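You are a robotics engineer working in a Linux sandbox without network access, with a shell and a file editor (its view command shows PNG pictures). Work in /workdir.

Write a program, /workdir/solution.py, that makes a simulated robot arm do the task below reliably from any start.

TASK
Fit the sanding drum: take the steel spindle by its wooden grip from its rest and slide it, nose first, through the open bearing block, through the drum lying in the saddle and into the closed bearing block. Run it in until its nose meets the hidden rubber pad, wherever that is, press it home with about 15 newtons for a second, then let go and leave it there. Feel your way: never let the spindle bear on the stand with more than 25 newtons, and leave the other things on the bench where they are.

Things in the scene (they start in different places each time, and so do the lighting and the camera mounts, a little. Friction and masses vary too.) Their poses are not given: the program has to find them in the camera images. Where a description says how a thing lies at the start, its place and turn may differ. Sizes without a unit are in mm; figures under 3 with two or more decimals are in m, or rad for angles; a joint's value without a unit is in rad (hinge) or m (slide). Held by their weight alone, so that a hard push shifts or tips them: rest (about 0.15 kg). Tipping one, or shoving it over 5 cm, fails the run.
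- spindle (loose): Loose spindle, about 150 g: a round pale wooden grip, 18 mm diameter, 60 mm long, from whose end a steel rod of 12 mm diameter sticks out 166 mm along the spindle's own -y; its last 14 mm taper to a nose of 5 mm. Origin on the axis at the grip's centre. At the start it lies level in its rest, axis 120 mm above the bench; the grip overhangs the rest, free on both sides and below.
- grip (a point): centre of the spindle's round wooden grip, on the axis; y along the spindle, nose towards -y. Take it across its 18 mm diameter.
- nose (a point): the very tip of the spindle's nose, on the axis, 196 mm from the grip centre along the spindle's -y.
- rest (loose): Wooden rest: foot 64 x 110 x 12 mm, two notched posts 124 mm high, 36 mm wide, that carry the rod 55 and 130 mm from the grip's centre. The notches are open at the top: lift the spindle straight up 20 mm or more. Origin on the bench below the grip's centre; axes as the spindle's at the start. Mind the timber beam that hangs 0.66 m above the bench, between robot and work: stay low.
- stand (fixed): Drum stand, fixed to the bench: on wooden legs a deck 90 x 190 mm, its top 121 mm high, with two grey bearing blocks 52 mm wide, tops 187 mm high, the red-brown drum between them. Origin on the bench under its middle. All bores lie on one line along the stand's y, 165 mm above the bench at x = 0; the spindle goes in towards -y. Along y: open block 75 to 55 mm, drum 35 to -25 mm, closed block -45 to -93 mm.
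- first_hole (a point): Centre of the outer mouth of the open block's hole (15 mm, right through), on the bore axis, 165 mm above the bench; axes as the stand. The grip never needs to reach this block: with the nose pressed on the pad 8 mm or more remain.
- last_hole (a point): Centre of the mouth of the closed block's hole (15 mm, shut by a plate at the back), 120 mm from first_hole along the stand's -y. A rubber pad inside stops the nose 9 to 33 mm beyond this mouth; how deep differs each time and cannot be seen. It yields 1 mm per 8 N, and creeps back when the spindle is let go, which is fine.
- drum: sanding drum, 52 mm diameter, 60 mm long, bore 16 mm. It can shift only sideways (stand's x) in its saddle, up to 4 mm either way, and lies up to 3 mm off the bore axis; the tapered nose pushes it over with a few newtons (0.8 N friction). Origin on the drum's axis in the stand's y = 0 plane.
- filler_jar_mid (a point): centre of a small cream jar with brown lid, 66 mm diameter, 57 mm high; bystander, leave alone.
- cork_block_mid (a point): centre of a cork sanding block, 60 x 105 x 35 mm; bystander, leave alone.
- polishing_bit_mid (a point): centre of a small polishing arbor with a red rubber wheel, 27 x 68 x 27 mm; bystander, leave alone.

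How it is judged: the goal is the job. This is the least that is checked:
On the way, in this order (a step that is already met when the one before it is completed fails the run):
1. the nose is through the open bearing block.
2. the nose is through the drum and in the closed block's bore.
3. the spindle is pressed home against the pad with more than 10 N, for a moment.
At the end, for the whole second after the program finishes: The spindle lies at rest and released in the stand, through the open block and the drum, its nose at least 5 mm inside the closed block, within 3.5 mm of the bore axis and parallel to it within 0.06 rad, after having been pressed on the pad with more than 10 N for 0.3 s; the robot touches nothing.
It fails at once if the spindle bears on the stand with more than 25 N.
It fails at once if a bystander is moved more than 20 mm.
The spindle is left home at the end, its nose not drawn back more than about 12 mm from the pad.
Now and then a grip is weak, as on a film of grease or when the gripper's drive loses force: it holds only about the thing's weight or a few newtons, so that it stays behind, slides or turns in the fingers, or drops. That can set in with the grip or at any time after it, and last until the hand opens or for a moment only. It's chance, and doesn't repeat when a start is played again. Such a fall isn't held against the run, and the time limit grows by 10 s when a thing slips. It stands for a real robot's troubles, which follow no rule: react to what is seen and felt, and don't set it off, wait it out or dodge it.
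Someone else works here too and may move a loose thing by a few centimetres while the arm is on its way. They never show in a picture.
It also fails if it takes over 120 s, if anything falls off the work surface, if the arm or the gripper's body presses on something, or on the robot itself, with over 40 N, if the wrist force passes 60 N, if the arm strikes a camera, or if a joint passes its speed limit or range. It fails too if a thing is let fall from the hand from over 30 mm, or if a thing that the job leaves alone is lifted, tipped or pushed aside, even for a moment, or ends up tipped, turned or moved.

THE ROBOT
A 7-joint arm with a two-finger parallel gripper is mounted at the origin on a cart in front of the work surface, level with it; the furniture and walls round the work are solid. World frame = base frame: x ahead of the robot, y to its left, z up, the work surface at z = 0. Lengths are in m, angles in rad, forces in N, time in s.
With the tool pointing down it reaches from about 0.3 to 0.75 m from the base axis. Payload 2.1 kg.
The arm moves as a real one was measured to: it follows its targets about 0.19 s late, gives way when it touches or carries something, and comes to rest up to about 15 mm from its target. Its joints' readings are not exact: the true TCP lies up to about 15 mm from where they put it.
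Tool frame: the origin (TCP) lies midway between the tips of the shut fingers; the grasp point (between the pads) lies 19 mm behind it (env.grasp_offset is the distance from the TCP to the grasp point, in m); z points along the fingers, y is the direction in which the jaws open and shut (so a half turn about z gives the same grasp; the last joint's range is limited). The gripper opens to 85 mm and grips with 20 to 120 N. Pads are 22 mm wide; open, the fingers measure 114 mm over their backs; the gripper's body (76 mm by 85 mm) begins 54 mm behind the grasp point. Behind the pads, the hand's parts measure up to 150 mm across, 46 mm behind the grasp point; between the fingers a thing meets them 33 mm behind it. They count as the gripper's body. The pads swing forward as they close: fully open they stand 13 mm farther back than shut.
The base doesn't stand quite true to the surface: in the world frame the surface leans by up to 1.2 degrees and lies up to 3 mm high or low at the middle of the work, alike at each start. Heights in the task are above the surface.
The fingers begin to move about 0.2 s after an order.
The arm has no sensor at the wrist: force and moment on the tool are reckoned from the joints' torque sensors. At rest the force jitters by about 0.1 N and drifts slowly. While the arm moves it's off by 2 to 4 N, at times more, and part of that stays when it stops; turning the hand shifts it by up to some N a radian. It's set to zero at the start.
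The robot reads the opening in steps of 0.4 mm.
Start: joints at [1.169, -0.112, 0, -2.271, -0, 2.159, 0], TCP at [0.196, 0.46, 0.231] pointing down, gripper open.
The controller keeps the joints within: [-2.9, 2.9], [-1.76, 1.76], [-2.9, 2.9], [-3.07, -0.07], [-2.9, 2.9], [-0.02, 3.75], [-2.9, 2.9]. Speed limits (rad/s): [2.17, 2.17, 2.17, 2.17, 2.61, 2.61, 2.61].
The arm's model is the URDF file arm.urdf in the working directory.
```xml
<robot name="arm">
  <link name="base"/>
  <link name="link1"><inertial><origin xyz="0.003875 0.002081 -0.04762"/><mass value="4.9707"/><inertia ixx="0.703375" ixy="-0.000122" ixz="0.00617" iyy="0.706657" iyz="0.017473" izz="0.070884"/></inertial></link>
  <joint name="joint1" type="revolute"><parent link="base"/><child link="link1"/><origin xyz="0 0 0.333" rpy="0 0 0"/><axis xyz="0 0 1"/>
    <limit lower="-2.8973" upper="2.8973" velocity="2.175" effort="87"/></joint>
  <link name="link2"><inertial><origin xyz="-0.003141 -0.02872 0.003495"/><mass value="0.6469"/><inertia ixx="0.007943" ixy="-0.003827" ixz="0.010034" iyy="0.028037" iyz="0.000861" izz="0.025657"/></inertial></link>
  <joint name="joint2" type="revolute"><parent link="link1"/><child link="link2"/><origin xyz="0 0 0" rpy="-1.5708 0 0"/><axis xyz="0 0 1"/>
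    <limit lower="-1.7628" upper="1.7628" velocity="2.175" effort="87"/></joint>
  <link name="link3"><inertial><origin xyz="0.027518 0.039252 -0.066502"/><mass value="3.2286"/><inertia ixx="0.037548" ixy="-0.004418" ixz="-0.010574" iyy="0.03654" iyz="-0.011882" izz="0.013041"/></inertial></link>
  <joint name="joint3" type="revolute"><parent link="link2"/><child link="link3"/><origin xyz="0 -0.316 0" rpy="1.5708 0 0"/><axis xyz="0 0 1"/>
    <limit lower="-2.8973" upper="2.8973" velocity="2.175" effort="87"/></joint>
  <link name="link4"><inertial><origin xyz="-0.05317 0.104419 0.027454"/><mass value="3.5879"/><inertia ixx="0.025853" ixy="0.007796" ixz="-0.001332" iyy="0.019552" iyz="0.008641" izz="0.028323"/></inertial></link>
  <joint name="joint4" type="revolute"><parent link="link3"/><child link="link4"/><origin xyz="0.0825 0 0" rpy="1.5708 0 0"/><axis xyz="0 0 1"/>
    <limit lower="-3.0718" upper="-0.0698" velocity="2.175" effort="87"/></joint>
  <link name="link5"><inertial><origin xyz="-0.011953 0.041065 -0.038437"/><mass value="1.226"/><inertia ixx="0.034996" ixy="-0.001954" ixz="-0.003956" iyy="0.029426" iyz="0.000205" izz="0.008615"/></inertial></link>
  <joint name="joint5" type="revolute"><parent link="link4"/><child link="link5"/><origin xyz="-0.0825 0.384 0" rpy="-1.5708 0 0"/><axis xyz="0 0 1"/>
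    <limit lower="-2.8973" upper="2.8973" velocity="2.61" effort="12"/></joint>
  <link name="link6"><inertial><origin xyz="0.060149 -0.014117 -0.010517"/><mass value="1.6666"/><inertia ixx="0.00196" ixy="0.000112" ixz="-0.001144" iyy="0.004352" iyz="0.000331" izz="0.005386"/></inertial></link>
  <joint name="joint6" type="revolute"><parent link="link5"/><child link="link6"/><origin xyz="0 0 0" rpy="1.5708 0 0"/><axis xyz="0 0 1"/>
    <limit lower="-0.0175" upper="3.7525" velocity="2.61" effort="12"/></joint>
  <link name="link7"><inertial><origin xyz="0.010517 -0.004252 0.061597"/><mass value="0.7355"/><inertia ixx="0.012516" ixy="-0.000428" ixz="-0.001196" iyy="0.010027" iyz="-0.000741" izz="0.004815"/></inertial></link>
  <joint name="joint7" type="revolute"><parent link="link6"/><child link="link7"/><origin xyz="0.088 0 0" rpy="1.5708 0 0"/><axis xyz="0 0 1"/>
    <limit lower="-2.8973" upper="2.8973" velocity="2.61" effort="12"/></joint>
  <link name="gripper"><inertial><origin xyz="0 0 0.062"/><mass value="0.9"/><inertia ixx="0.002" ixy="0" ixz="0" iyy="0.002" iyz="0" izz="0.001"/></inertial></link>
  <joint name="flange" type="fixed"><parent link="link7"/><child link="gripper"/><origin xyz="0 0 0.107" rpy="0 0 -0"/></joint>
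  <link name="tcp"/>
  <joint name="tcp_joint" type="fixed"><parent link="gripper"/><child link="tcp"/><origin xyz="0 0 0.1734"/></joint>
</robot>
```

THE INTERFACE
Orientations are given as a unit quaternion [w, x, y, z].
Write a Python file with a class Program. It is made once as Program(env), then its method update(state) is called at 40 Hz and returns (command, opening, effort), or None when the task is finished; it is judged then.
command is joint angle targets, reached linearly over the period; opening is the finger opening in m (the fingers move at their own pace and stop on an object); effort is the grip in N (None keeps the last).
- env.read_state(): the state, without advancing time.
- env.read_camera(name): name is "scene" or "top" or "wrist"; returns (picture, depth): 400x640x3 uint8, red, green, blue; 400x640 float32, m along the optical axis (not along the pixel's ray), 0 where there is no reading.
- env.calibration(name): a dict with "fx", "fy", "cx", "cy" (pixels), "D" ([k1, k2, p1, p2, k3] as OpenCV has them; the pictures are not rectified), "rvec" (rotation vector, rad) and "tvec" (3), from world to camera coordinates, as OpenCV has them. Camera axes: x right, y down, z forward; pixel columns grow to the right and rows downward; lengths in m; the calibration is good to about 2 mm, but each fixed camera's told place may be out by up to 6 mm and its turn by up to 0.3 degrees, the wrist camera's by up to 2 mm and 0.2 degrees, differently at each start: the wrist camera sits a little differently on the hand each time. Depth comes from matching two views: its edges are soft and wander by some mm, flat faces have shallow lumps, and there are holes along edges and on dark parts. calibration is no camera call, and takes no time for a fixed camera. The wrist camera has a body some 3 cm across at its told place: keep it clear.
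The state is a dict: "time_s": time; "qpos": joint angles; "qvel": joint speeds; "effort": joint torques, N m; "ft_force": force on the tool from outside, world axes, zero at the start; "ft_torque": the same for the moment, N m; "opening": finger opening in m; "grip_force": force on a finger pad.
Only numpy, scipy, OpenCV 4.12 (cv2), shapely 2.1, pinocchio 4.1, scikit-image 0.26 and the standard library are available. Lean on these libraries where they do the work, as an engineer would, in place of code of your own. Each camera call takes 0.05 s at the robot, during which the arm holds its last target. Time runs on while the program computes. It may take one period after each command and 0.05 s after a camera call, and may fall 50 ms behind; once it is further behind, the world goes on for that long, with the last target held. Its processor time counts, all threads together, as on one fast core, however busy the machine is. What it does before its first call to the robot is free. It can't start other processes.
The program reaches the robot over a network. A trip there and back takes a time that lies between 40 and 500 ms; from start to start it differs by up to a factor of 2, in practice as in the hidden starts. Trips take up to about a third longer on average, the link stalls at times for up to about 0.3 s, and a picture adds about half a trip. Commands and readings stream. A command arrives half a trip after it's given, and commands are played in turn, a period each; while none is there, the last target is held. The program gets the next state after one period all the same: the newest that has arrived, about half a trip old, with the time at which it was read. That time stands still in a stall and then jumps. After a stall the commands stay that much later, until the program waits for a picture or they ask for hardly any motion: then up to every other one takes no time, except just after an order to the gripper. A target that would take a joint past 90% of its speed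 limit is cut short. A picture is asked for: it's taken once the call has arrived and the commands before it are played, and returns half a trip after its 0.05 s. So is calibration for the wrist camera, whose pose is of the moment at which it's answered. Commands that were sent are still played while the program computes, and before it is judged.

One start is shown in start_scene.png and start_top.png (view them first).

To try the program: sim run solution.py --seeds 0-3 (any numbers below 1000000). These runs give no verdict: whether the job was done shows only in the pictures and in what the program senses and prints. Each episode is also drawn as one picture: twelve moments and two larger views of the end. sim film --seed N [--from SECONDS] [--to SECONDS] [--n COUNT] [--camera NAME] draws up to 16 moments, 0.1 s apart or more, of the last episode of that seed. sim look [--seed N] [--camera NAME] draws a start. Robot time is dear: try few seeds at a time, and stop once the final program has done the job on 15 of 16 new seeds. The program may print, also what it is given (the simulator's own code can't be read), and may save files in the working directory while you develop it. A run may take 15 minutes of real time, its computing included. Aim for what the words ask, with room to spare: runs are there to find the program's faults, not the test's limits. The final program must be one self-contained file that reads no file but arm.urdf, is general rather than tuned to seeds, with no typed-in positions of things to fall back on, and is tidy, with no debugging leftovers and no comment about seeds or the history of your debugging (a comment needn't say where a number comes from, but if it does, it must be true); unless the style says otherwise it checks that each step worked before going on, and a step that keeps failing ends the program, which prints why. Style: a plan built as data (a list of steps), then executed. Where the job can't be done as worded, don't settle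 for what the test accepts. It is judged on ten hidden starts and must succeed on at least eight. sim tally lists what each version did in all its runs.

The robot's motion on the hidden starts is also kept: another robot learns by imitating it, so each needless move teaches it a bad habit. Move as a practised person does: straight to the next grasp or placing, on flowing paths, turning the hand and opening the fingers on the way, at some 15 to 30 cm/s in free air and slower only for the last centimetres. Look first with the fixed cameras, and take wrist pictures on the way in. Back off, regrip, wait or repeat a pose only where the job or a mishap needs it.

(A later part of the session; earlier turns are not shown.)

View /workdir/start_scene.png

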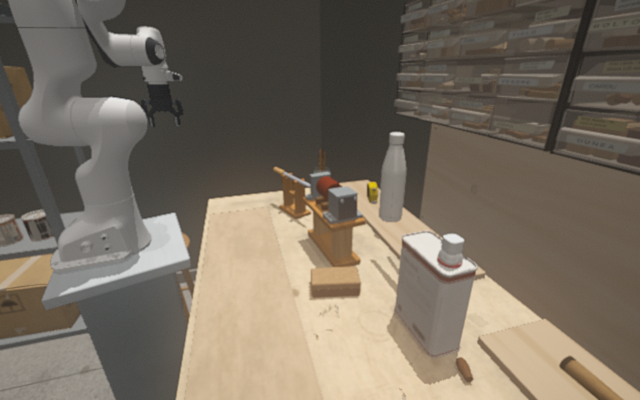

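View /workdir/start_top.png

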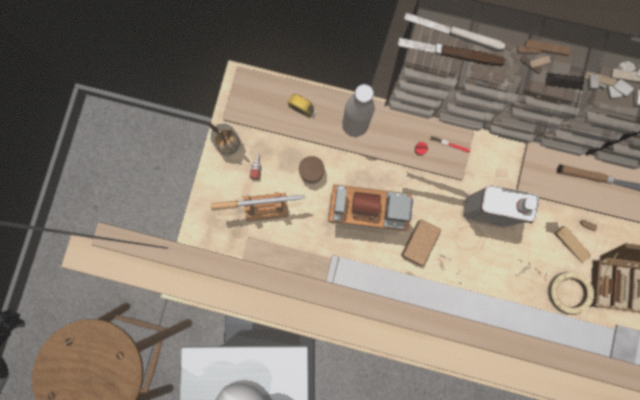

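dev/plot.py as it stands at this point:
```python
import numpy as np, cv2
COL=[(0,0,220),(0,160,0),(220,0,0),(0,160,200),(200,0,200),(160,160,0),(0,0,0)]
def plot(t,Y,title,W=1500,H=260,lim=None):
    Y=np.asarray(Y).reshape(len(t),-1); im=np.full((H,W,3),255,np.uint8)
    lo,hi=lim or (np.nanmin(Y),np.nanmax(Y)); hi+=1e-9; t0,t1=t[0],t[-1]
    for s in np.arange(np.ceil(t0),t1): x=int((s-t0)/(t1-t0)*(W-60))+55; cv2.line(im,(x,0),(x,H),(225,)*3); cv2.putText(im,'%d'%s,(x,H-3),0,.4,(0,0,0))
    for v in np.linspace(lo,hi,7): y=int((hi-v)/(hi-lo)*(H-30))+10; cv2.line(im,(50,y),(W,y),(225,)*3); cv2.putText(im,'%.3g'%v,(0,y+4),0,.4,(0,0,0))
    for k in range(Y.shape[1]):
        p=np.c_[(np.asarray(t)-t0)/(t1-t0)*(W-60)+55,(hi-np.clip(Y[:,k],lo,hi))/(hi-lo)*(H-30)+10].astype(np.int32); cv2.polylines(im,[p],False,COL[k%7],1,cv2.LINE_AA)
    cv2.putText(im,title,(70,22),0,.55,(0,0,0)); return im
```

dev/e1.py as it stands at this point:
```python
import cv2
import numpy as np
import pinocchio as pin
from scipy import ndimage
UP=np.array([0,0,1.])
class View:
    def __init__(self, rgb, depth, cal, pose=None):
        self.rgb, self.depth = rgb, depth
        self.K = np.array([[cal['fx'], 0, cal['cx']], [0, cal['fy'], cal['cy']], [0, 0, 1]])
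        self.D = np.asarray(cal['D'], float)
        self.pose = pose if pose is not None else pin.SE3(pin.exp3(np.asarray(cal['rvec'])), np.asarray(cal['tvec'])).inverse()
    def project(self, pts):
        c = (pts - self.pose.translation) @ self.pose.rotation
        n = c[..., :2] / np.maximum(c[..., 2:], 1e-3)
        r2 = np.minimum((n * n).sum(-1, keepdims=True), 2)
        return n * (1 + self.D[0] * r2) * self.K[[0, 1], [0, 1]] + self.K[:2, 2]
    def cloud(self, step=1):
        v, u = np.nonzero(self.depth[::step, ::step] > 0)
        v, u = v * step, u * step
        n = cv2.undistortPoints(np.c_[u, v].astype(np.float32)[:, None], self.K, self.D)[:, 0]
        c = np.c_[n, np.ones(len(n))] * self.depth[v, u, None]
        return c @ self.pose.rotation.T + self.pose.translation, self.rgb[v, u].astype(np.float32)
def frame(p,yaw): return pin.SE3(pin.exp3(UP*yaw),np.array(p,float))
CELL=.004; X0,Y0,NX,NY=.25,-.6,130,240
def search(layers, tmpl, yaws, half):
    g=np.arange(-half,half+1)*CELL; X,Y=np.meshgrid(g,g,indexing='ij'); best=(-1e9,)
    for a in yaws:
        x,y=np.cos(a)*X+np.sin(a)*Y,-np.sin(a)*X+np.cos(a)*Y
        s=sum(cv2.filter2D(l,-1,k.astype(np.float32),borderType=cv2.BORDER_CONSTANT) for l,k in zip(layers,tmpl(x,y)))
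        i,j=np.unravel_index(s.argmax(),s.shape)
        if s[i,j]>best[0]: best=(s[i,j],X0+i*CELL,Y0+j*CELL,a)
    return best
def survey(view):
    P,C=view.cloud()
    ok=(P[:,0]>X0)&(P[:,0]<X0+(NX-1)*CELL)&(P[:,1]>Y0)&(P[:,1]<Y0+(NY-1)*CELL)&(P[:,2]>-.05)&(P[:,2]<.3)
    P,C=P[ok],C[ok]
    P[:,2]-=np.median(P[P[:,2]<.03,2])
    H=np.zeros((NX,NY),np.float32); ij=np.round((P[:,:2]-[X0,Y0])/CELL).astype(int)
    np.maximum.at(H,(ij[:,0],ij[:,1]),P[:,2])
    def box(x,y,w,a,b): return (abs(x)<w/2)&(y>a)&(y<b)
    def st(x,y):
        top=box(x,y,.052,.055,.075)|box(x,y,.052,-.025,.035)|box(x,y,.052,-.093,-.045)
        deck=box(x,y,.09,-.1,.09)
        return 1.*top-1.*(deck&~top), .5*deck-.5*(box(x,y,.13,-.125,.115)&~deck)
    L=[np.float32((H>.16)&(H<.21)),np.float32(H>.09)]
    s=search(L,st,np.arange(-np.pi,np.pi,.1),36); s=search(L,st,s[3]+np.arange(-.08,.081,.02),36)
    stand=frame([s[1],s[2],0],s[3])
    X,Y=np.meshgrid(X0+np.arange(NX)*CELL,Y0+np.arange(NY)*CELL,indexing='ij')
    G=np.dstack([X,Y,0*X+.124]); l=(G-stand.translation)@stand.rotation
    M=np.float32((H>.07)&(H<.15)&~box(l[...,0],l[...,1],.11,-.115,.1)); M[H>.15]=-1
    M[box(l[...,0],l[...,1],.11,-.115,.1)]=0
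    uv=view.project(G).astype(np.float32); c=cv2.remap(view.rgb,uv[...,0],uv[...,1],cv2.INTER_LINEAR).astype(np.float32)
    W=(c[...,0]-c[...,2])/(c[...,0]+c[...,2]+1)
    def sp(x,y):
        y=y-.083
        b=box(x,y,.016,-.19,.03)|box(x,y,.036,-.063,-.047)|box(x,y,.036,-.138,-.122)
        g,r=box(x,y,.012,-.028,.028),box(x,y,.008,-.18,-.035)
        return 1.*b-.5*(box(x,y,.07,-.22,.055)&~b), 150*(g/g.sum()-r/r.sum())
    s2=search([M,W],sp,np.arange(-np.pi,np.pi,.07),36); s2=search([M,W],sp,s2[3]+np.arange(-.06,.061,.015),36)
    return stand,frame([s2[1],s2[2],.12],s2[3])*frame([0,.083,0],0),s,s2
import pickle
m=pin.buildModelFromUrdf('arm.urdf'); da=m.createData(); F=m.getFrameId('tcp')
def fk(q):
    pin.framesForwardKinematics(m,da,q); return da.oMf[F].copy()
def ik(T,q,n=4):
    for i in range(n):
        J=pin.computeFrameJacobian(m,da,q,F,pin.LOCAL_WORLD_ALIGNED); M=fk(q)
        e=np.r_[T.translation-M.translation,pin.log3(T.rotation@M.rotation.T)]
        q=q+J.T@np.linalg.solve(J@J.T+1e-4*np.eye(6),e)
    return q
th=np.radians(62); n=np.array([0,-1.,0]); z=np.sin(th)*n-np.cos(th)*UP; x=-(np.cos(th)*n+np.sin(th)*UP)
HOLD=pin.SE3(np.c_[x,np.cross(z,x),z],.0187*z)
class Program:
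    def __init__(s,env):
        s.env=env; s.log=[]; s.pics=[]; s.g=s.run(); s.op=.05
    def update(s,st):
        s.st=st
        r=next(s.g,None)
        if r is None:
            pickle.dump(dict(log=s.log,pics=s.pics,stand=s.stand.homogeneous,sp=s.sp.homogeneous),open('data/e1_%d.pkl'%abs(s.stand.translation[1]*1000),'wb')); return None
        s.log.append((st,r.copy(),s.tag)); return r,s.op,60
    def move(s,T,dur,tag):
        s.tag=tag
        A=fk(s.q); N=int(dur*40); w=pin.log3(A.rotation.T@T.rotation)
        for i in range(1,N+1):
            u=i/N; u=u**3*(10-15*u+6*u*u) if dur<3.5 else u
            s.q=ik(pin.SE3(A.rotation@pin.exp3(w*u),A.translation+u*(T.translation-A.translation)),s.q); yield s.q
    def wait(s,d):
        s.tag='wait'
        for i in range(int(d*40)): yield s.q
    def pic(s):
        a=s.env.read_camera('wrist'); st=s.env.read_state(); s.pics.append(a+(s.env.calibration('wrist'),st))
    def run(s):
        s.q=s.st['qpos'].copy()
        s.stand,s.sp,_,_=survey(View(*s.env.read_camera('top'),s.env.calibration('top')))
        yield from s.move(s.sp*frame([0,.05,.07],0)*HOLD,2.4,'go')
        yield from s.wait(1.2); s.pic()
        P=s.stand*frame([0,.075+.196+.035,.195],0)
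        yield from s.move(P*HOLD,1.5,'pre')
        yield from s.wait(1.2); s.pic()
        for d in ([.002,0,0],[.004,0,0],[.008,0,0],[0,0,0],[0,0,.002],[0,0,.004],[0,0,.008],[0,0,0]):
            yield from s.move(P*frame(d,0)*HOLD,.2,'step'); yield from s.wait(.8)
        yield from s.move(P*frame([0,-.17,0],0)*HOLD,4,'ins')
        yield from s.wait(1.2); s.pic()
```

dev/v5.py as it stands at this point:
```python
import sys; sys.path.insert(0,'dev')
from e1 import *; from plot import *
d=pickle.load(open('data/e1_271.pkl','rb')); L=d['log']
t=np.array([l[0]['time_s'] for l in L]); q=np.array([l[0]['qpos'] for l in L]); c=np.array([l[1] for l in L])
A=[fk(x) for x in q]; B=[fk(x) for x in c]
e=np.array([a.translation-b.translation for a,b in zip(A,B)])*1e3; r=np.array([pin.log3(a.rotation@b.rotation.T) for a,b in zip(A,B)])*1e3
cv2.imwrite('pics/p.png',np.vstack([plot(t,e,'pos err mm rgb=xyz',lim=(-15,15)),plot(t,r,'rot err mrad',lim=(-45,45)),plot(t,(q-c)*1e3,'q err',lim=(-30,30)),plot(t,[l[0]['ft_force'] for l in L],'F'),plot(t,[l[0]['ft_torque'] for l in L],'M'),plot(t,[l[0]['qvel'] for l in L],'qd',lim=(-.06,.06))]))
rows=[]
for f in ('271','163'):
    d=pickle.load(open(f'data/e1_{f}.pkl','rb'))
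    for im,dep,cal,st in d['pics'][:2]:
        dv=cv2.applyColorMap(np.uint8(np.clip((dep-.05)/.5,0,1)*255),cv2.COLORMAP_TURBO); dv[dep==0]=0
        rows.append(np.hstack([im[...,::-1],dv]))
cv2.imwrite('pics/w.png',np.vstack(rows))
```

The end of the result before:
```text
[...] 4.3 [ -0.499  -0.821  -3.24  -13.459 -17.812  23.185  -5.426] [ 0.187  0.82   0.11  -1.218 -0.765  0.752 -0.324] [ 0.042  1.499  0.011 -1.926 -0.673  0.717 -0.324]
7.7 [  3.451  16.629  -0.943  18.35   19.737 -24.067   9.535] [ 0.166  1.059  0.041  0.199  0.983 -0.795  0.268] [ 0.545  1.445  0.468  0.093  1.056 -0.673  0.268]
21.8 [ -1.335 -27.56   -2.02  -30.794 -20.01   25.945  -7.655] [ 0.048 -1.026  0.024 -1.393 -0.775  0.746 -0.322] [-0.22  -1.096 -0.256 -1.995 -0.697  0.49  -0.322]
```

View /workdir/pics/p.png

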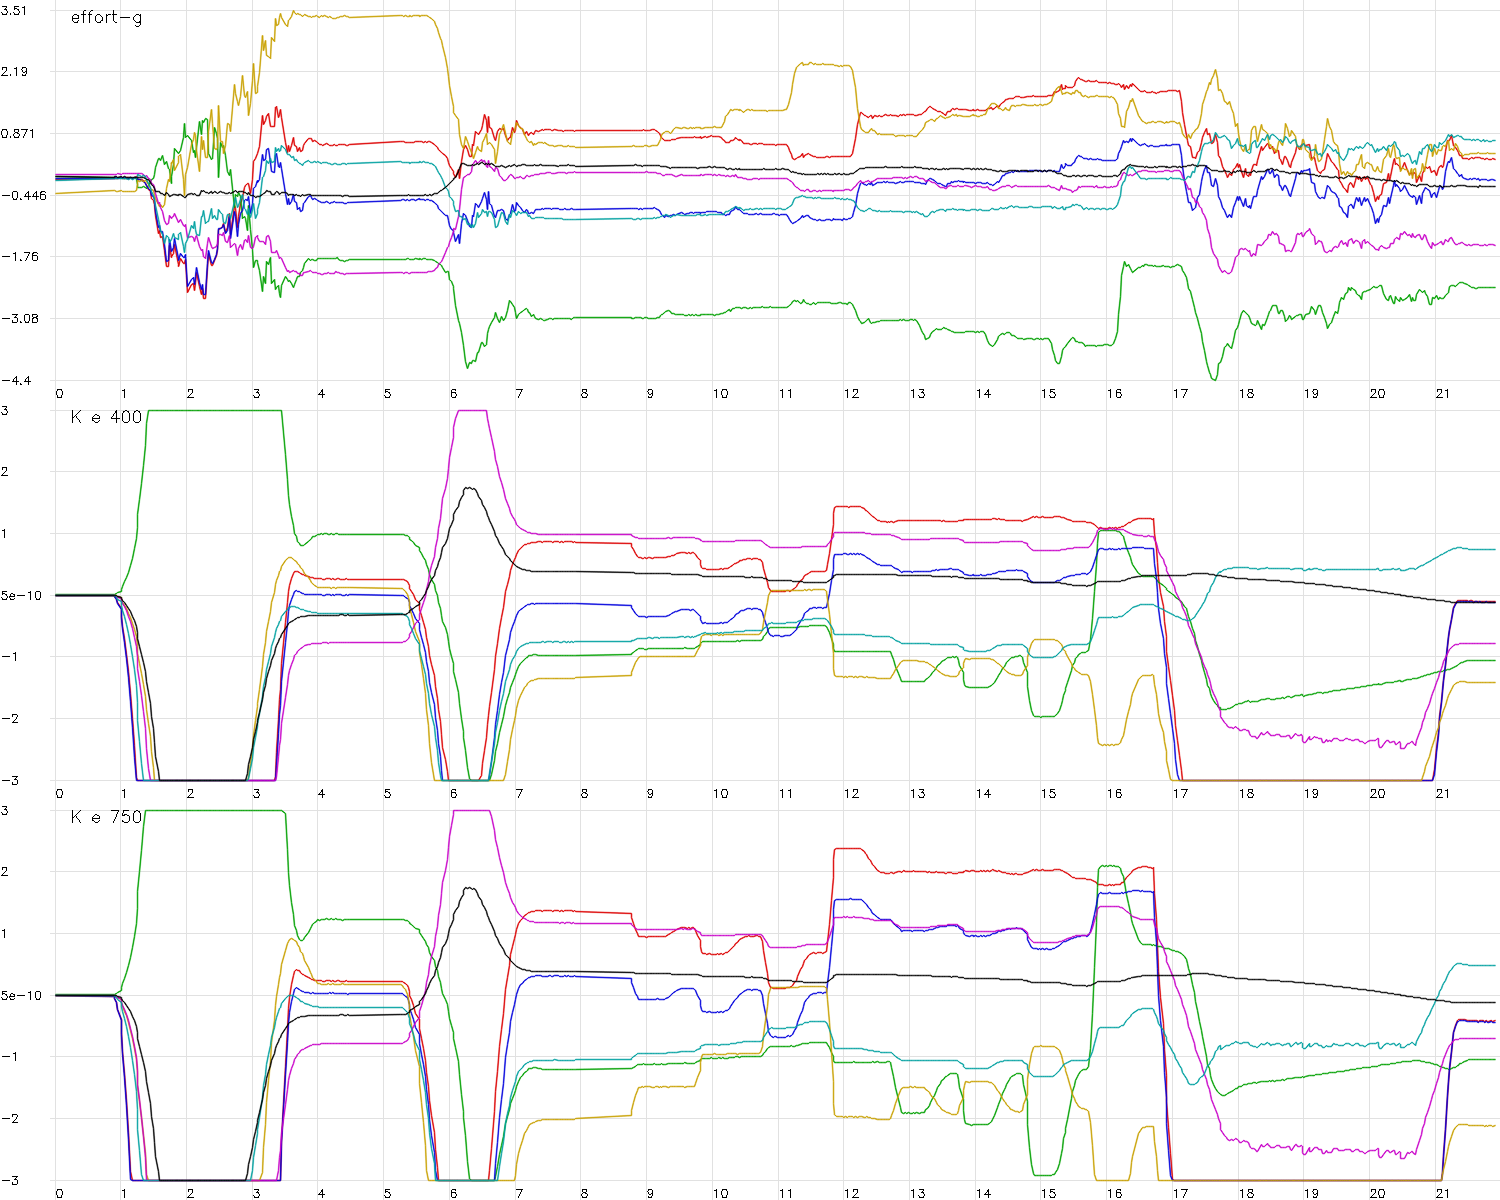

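```bash
cd /workdir; python - <<'E'
s=open('dev/e1.py').read()
i=s.index("        yield from s.move(s.sp*frame([0,.05,.07]")
s=s[:i]+'''        yield from s.move(frame([.47,.08,.27],0)*HOLD,2.4,'go')
        yield from s.wait(.3)
        s.env.read_camera('wrist')
        q0=s.q.copy(); s.tag='id'
        f=np.array([.21,.27,.33,.24,.19,.3,.36]); A=np.array([.06,.06,.06,.07,.1,.1,.1])
        for i in range(720):
            t=i/40; env=min(1,t/1.5,(18-t)/1.5)
            yield q0+env*A*np.sin(2*np.pi*f*t*(.5+t/30)+np.arange(7)*2.1)
        yield from s.wait(.8)
'''
open('dev/e2.py','w').write(s.replace('data/e1_','data/e2_'))
E
sim run dev/e2.py --seeds 2,3
cat > dev/v7.py <<'E'
import sys,glob; sys.path.insert(0,'dev')
from e1 import *; from plot import *
from scipy.optimize import least_squares
from scipy.signal import savgol_filter
np.set_printoptions(precision=3,suppress=True,linewidth=200)
ims=[]
for f in sorted(glob.glob('data/e2_*')):
  d=pickle.load(open(f,'rb')); L=[l for l in d['log'] if l[2]=='id']
  t=np.array([l[0]['time_s'] for l in L]); q=np.array([l[0]['qpos'] for l in L]); c=np.array([l[1] for l in L]); qd=np.array([l[0]['qvel'] for l in L])
  tc=np.arange(len(t))*.025; off=np.median((t-tc)[20:]); tc=tc+off
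  print('t-tc',np.percentile(t-tc,[0,1,10,50,90,100]),[np.median((t-tc)[i:i+100]).round(3) for i in range(0,700,100)])
  u=np.r_[True,np.diff(t)>0]; u[:20]=False; t,q,qd=t[u],q[u],qd[u]
  tt=np.arange(t[0],t[-1],.025); qa=savgol_filter(np.array([np.interp(tt,t,x) for x in qd.T]).T,9,2,deriv=1,delta=.025,axis=0); qa=np.array([np.interp(t,tt,x) for x in qa.T]).T
  J=np.array([pin.computeFrameJacobian(m,da,x,m.getFrameId('gripper'),pin.LOCAL_WORLD_ALIGNED).copy() for x in q])
  Ma=np.array([pin.crba(m,da,x)@a for x,a in zip(q,qa)])
  Jl=np.einsum('nki,nkj->nij',J[:,:3],J[:,:3]); Jr=np.einsum('nki,nkj->nij',J[:,3:],J[:,3:])
  Kq=np.array([40,30,50,25,35,25,10.]);Dq=np.array([4,6,5,5,3,2,1.]); mov=abs(qd)>.01
  kn=np.linspace(t[0],t[-1],13)
  def tau(p):
    dl=np.interp(t,kn,p[25:]); e=np.array([np.interp(t-dl,tc,x) for x in c.T]).T-q
    return e*Kq+np.einsum('nij,nj->ni',p[0]*Jl+p[1]*Jr,e)-np.einsum('nij,nj->ni',p[2]*Jl+p[3]*Jr,qd)-qd*p[4:11]-Ma
  def res(p): return np.r_[((tau(p)-np.where(qd>0,p[11:18],p[18:25]))*mov).ravel(),(p[2]-37)*3]
  r=least_squares(res,np.r_[400,15,37,2,Dq,np.ones(7),-np.ones(7),np.ones(13)*.3],loss='soft_l1',f_scale=.05,x_scale='jac'); p=r.x
  print(p[:4],'\nD',p[4:11],'\n+',p[11:18],'\n-',p[18:25],'\n',p[25:],r.fun[:-1].reshape(-1,7).std(0))
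  T=tau(p); row=[]
  for j in range(7):
    im=np.full((400,220,3),255,np.uint8); cv2.line(im,(0,200),(220,200),(0,0,0));cv2.line(im,(110,0),(110,400),(0,0,0))
    for a,b in zip(qd[:,j],T[:,j]): cv2.circle(im,(int(110+a*500),int(200-b*100)),1,(200,0,0),-1)
    row.append(im)
  ims.append(np.hstack(row))
cv2.imwrite('pics/p.png',np.vstack(ims))
E
python dev/v7.py
```

View /workdir/pics/p.png

```text
seed 2: ran (23.99 s, 0.48 s of it while the program computed)
  peaks (forces smoothed over 0.04 s; joint_speed as a share of its limit): {'wrist_N': 0.74, 'joint_speed': 0.26}
seed 3: ran (24.35 s, 0.39 s of it while the program computed)
  peaks (forces smoothed over 0.04 s; joint_speed as a share of its limit): {'wrist_N': 0.72, 'joint_speed': 0.26}
seed 2 drawn, picture: /workdir/pics/film_12_2.png
seed 3 drawn, picture: /workdir/pics/film_12_3.png
2 run
t-tc [-0.517 -0.033 -0.017  0.     0.008  0.008] [np.float64(0.0), np.float64(0.0), np.float64(0.0), np.float64(0.0), np.float64(0.0), np.float64(0.0), np.float64(0.0)]
[437.654  15.315  36.982   1.736] 
D [4.538 7.014 5.344 5.277 3.548 1.788 1.225] 
+ [1.328 1.032 1.067 0.168 1.015 0.717 0.382] 
- [-0.234 -1.15  -0.192 -1.425 -0.733 -0.811 -0.319] 
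 [0.427 0.435 0.458 0.472 0.468 0.481 0.489 0.488 0.487 0.485 0.486 0.488 0.489] [0.055 0.044 0.039 0.061 0.012 0.026 0.014]
t-tc [-0.325 -0.092 -0.008  0.     0.008  0.008] [np.float64(0.0), np.float64(0.0), np.float64(0.0), np.float64(0.0), np.float64(0.0), np.float64(0.0), np.float64(0.0)]
[418.297  13.771  36.973   1.631] 
D [4.625 7.167 5.572 4.966 3.39  1.926 1.269] 
+ [1.332 0.98  1.091 0.188 0.998 0.702 0.351] 
- [-0.214 -1.113 -0.172 -1.41  -0.741 -0.788 -0.314] 
 [0.284 0.28  0.291 0.288 0.355 0.356 0.355 0.359 0.354 0.376 0.396 0.42  0.413] [0.135 0.085 0.184 0.118 0.042 0.029 0.031]
```

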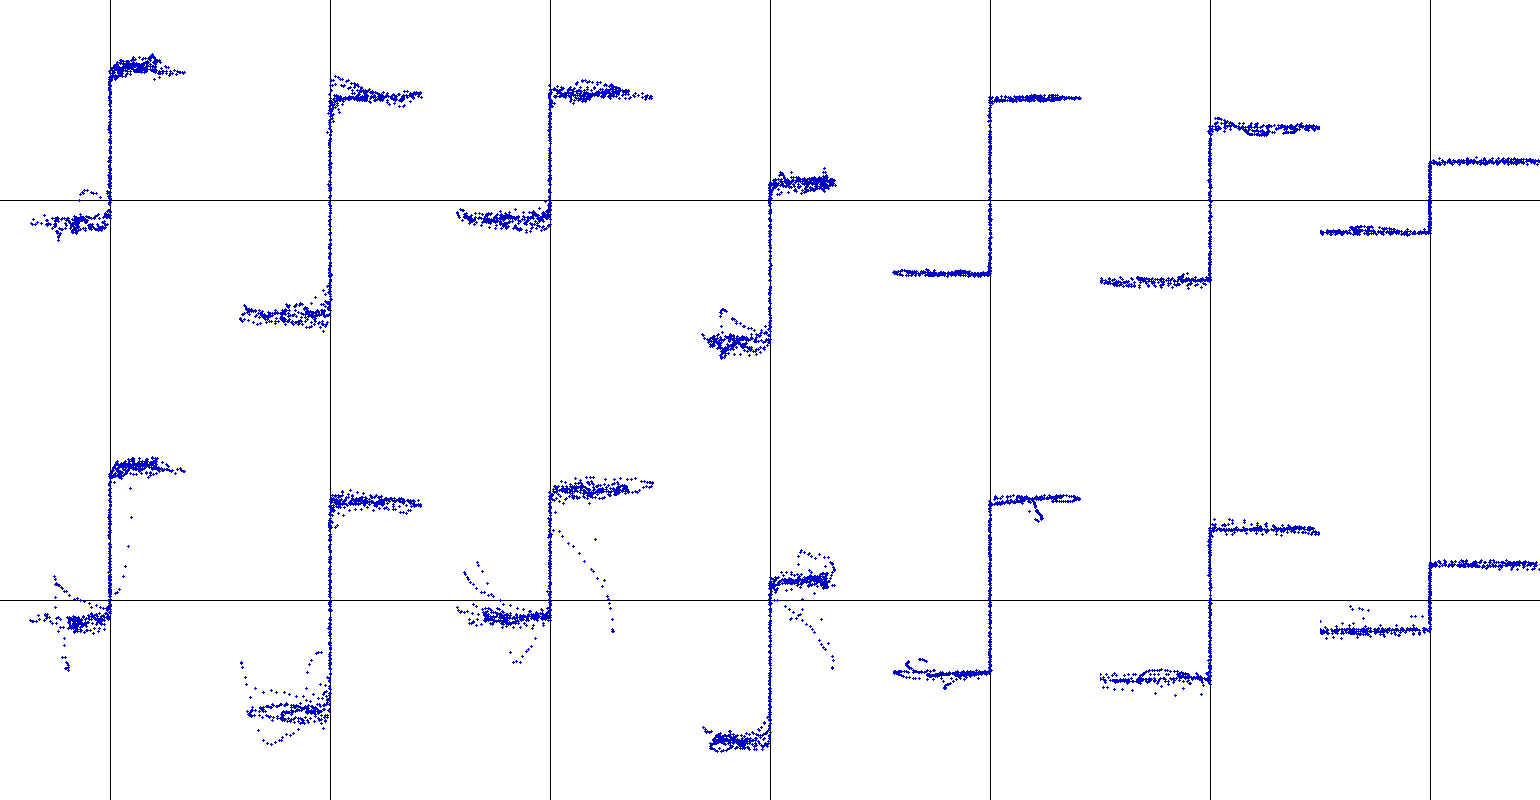

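```bash
cd /workdir; cat > dev/v8.py <<'E'
import sys; sys.path.insert(0,'dev')
from e1 import *
rows=[]
for f in ('271','163'):
    d=pickle.load(open(f'data/e1_{f}.pkl','rb')); P=d['pics']
    z=lambda im,x,y,w,h,s: cv2.resize(np.uint8(np.clip(im[y:y+h,x:x+w]*1.7,0,255)),None,fx=s,fy=s,interpolation=cv2.INTER_CUBIC)
    rows.append(np.hstack([z(P[0][0],260,65,100,280,3),z(P[1][0],245,0,160,210,4),z(P[2][0],210,20,220,280,3)]))
cv2.imwrite('pics/w.png',np.vstack(rows)[...,::-1])
E
python dev/v8.py
```

View /workdir/pics/w.png

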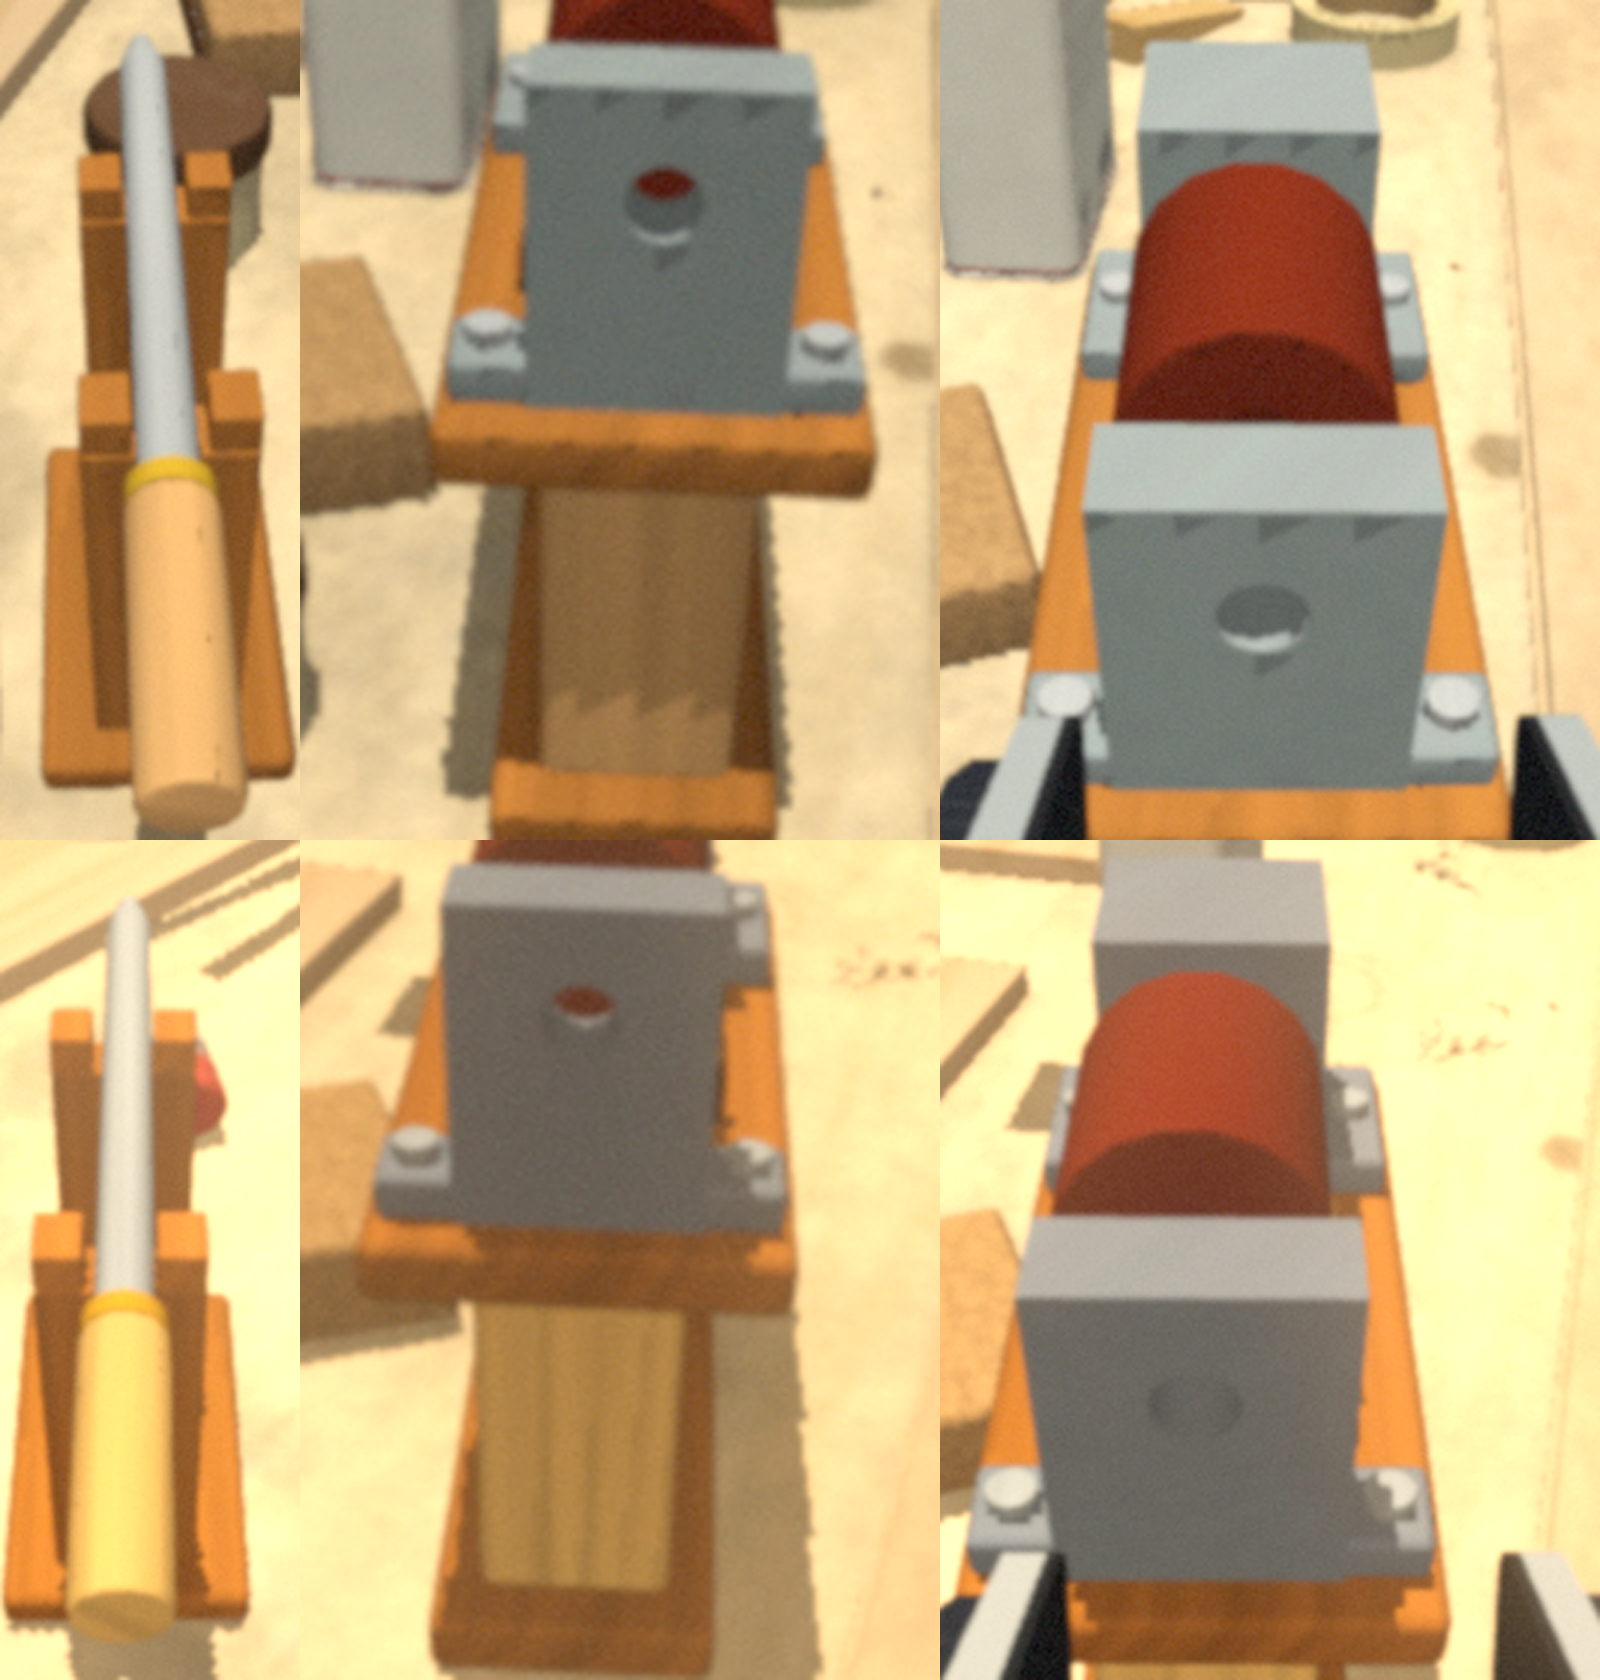

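```bash
cd /workdir; cat > dev/v9.py <<'E'
import sys; sys.path.insert(0,'dev')
from e1 import *
from scipy.optimize import least_squares
np.set_printoptions(precision=4,suppress=True,linewidth=200)
B=np.array([[-26,26,55,75,121,187],[-26,26,-93,-45,121,187],[-45,45,-95,85,110,121],[-900,900,-900,900,-50,0]])/1e3
def sdf(p):
    c=(B[:,1::2]+B[:,::2])/2; h=(B[:,1::2]-B[:,::2])/2
    d=abs(p[:,None]-c)-h
    return (np.linalg.norm(np.maximum(d,0),axis=2)+np.minimum(d.max(2),0)).min(1)
ims=[]
for f in ('271','163'):
  d=pickle.load(open(f'data/e1_{f}.pkl','rb'))
  for k in (1,2):
    v=View(*d['pics'][k][:3]); P,C=v.cloud(); T=pin.SE3(d['stand'])
    for g in (.03,.015,.006,.004):
        l=(P[::7]-T.translation)@T.rotation; l=l[(abs(sdf(l))<g)&(abs(l[:,0])<.12)&(abs(l[:,1])<.25)]
        def res(x): E=pin.exp6(x); return sdf((l-E.translation)@E.rotation)*1e3
        r=least_squares(res,np.zeros(6),loss='cauchy',f_scale=g*250); T=T*pin.exp6(r.x)
    print(T.translation,pin.rpy.matrixToRpy(T.rotation),np.median(abs(r.fun)))
    l=(P-T.translation)@T.rotation; ok=(abs(l[:,0])<.06)&(abs(l[:,1])<.13); l=l[ok]; C=C[ok]
    im=np.full((800,800,3),255,np.uint8)
    for z in range(0,200,10): cv2.line(im,(0,780-z*4),(800,780-z*4),(220,)*3); cv2.putText(im,str(z),(0,780-z*4),0,.35,(0,0,0))
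    for y in range(30,130,10): cv2.line(im,(y*4-100,0),(y*4-100,800),(220,)*3); cv2.putText(im,str(y),(y*4-100,795),0,.35,(0,0,0))
    for x in range(-40,50,10): cv2.line(im,(600+x*4,0),(600+x*4,800),(220,)*3); cv2.putText(im,str(x),(600+x*4,795),0,.35,(0,0,0))
    for p,c in zip(l*1e3,C):
        c=[int(x) for x in c[::-1]]
        if abs(p[0])<15: cv2.circle(im,(int(p[1]*4-100),int(780-p[2]*4)),1,c,-1)
        if 50<p[1]<100 and p[2]>3: cv2.circle(im,(int(600+p[0]*4),int(780-p[2]*4)),2,c,-1)
    ims.append(im)
cv2.imwrite('pics/w.png',np.vstack([np.hstack(ims[:2]),np.hstack(ims[2:])]))
E
python dev/v9.py
```

View /workdir/pics/w.png

```text
[ 0.4548 -0.2677  0.0028] [ 0.0076 -0.0191 -0.1409] 0.6345962169029551
[ 0.4523 -0.2685  0.0027] [ 0.0057 -0.0164 -0.1348] 0.5028242042020274
[ 0.4864 -0.1656  0.0064] [ 0.0075 -0.0174 -0.0018] 0.6654569680992448
[ 0.4859 -0.1678  0.0056] [ 0.0051 -0.0167  0.001 ] 0.5631330046598181
```

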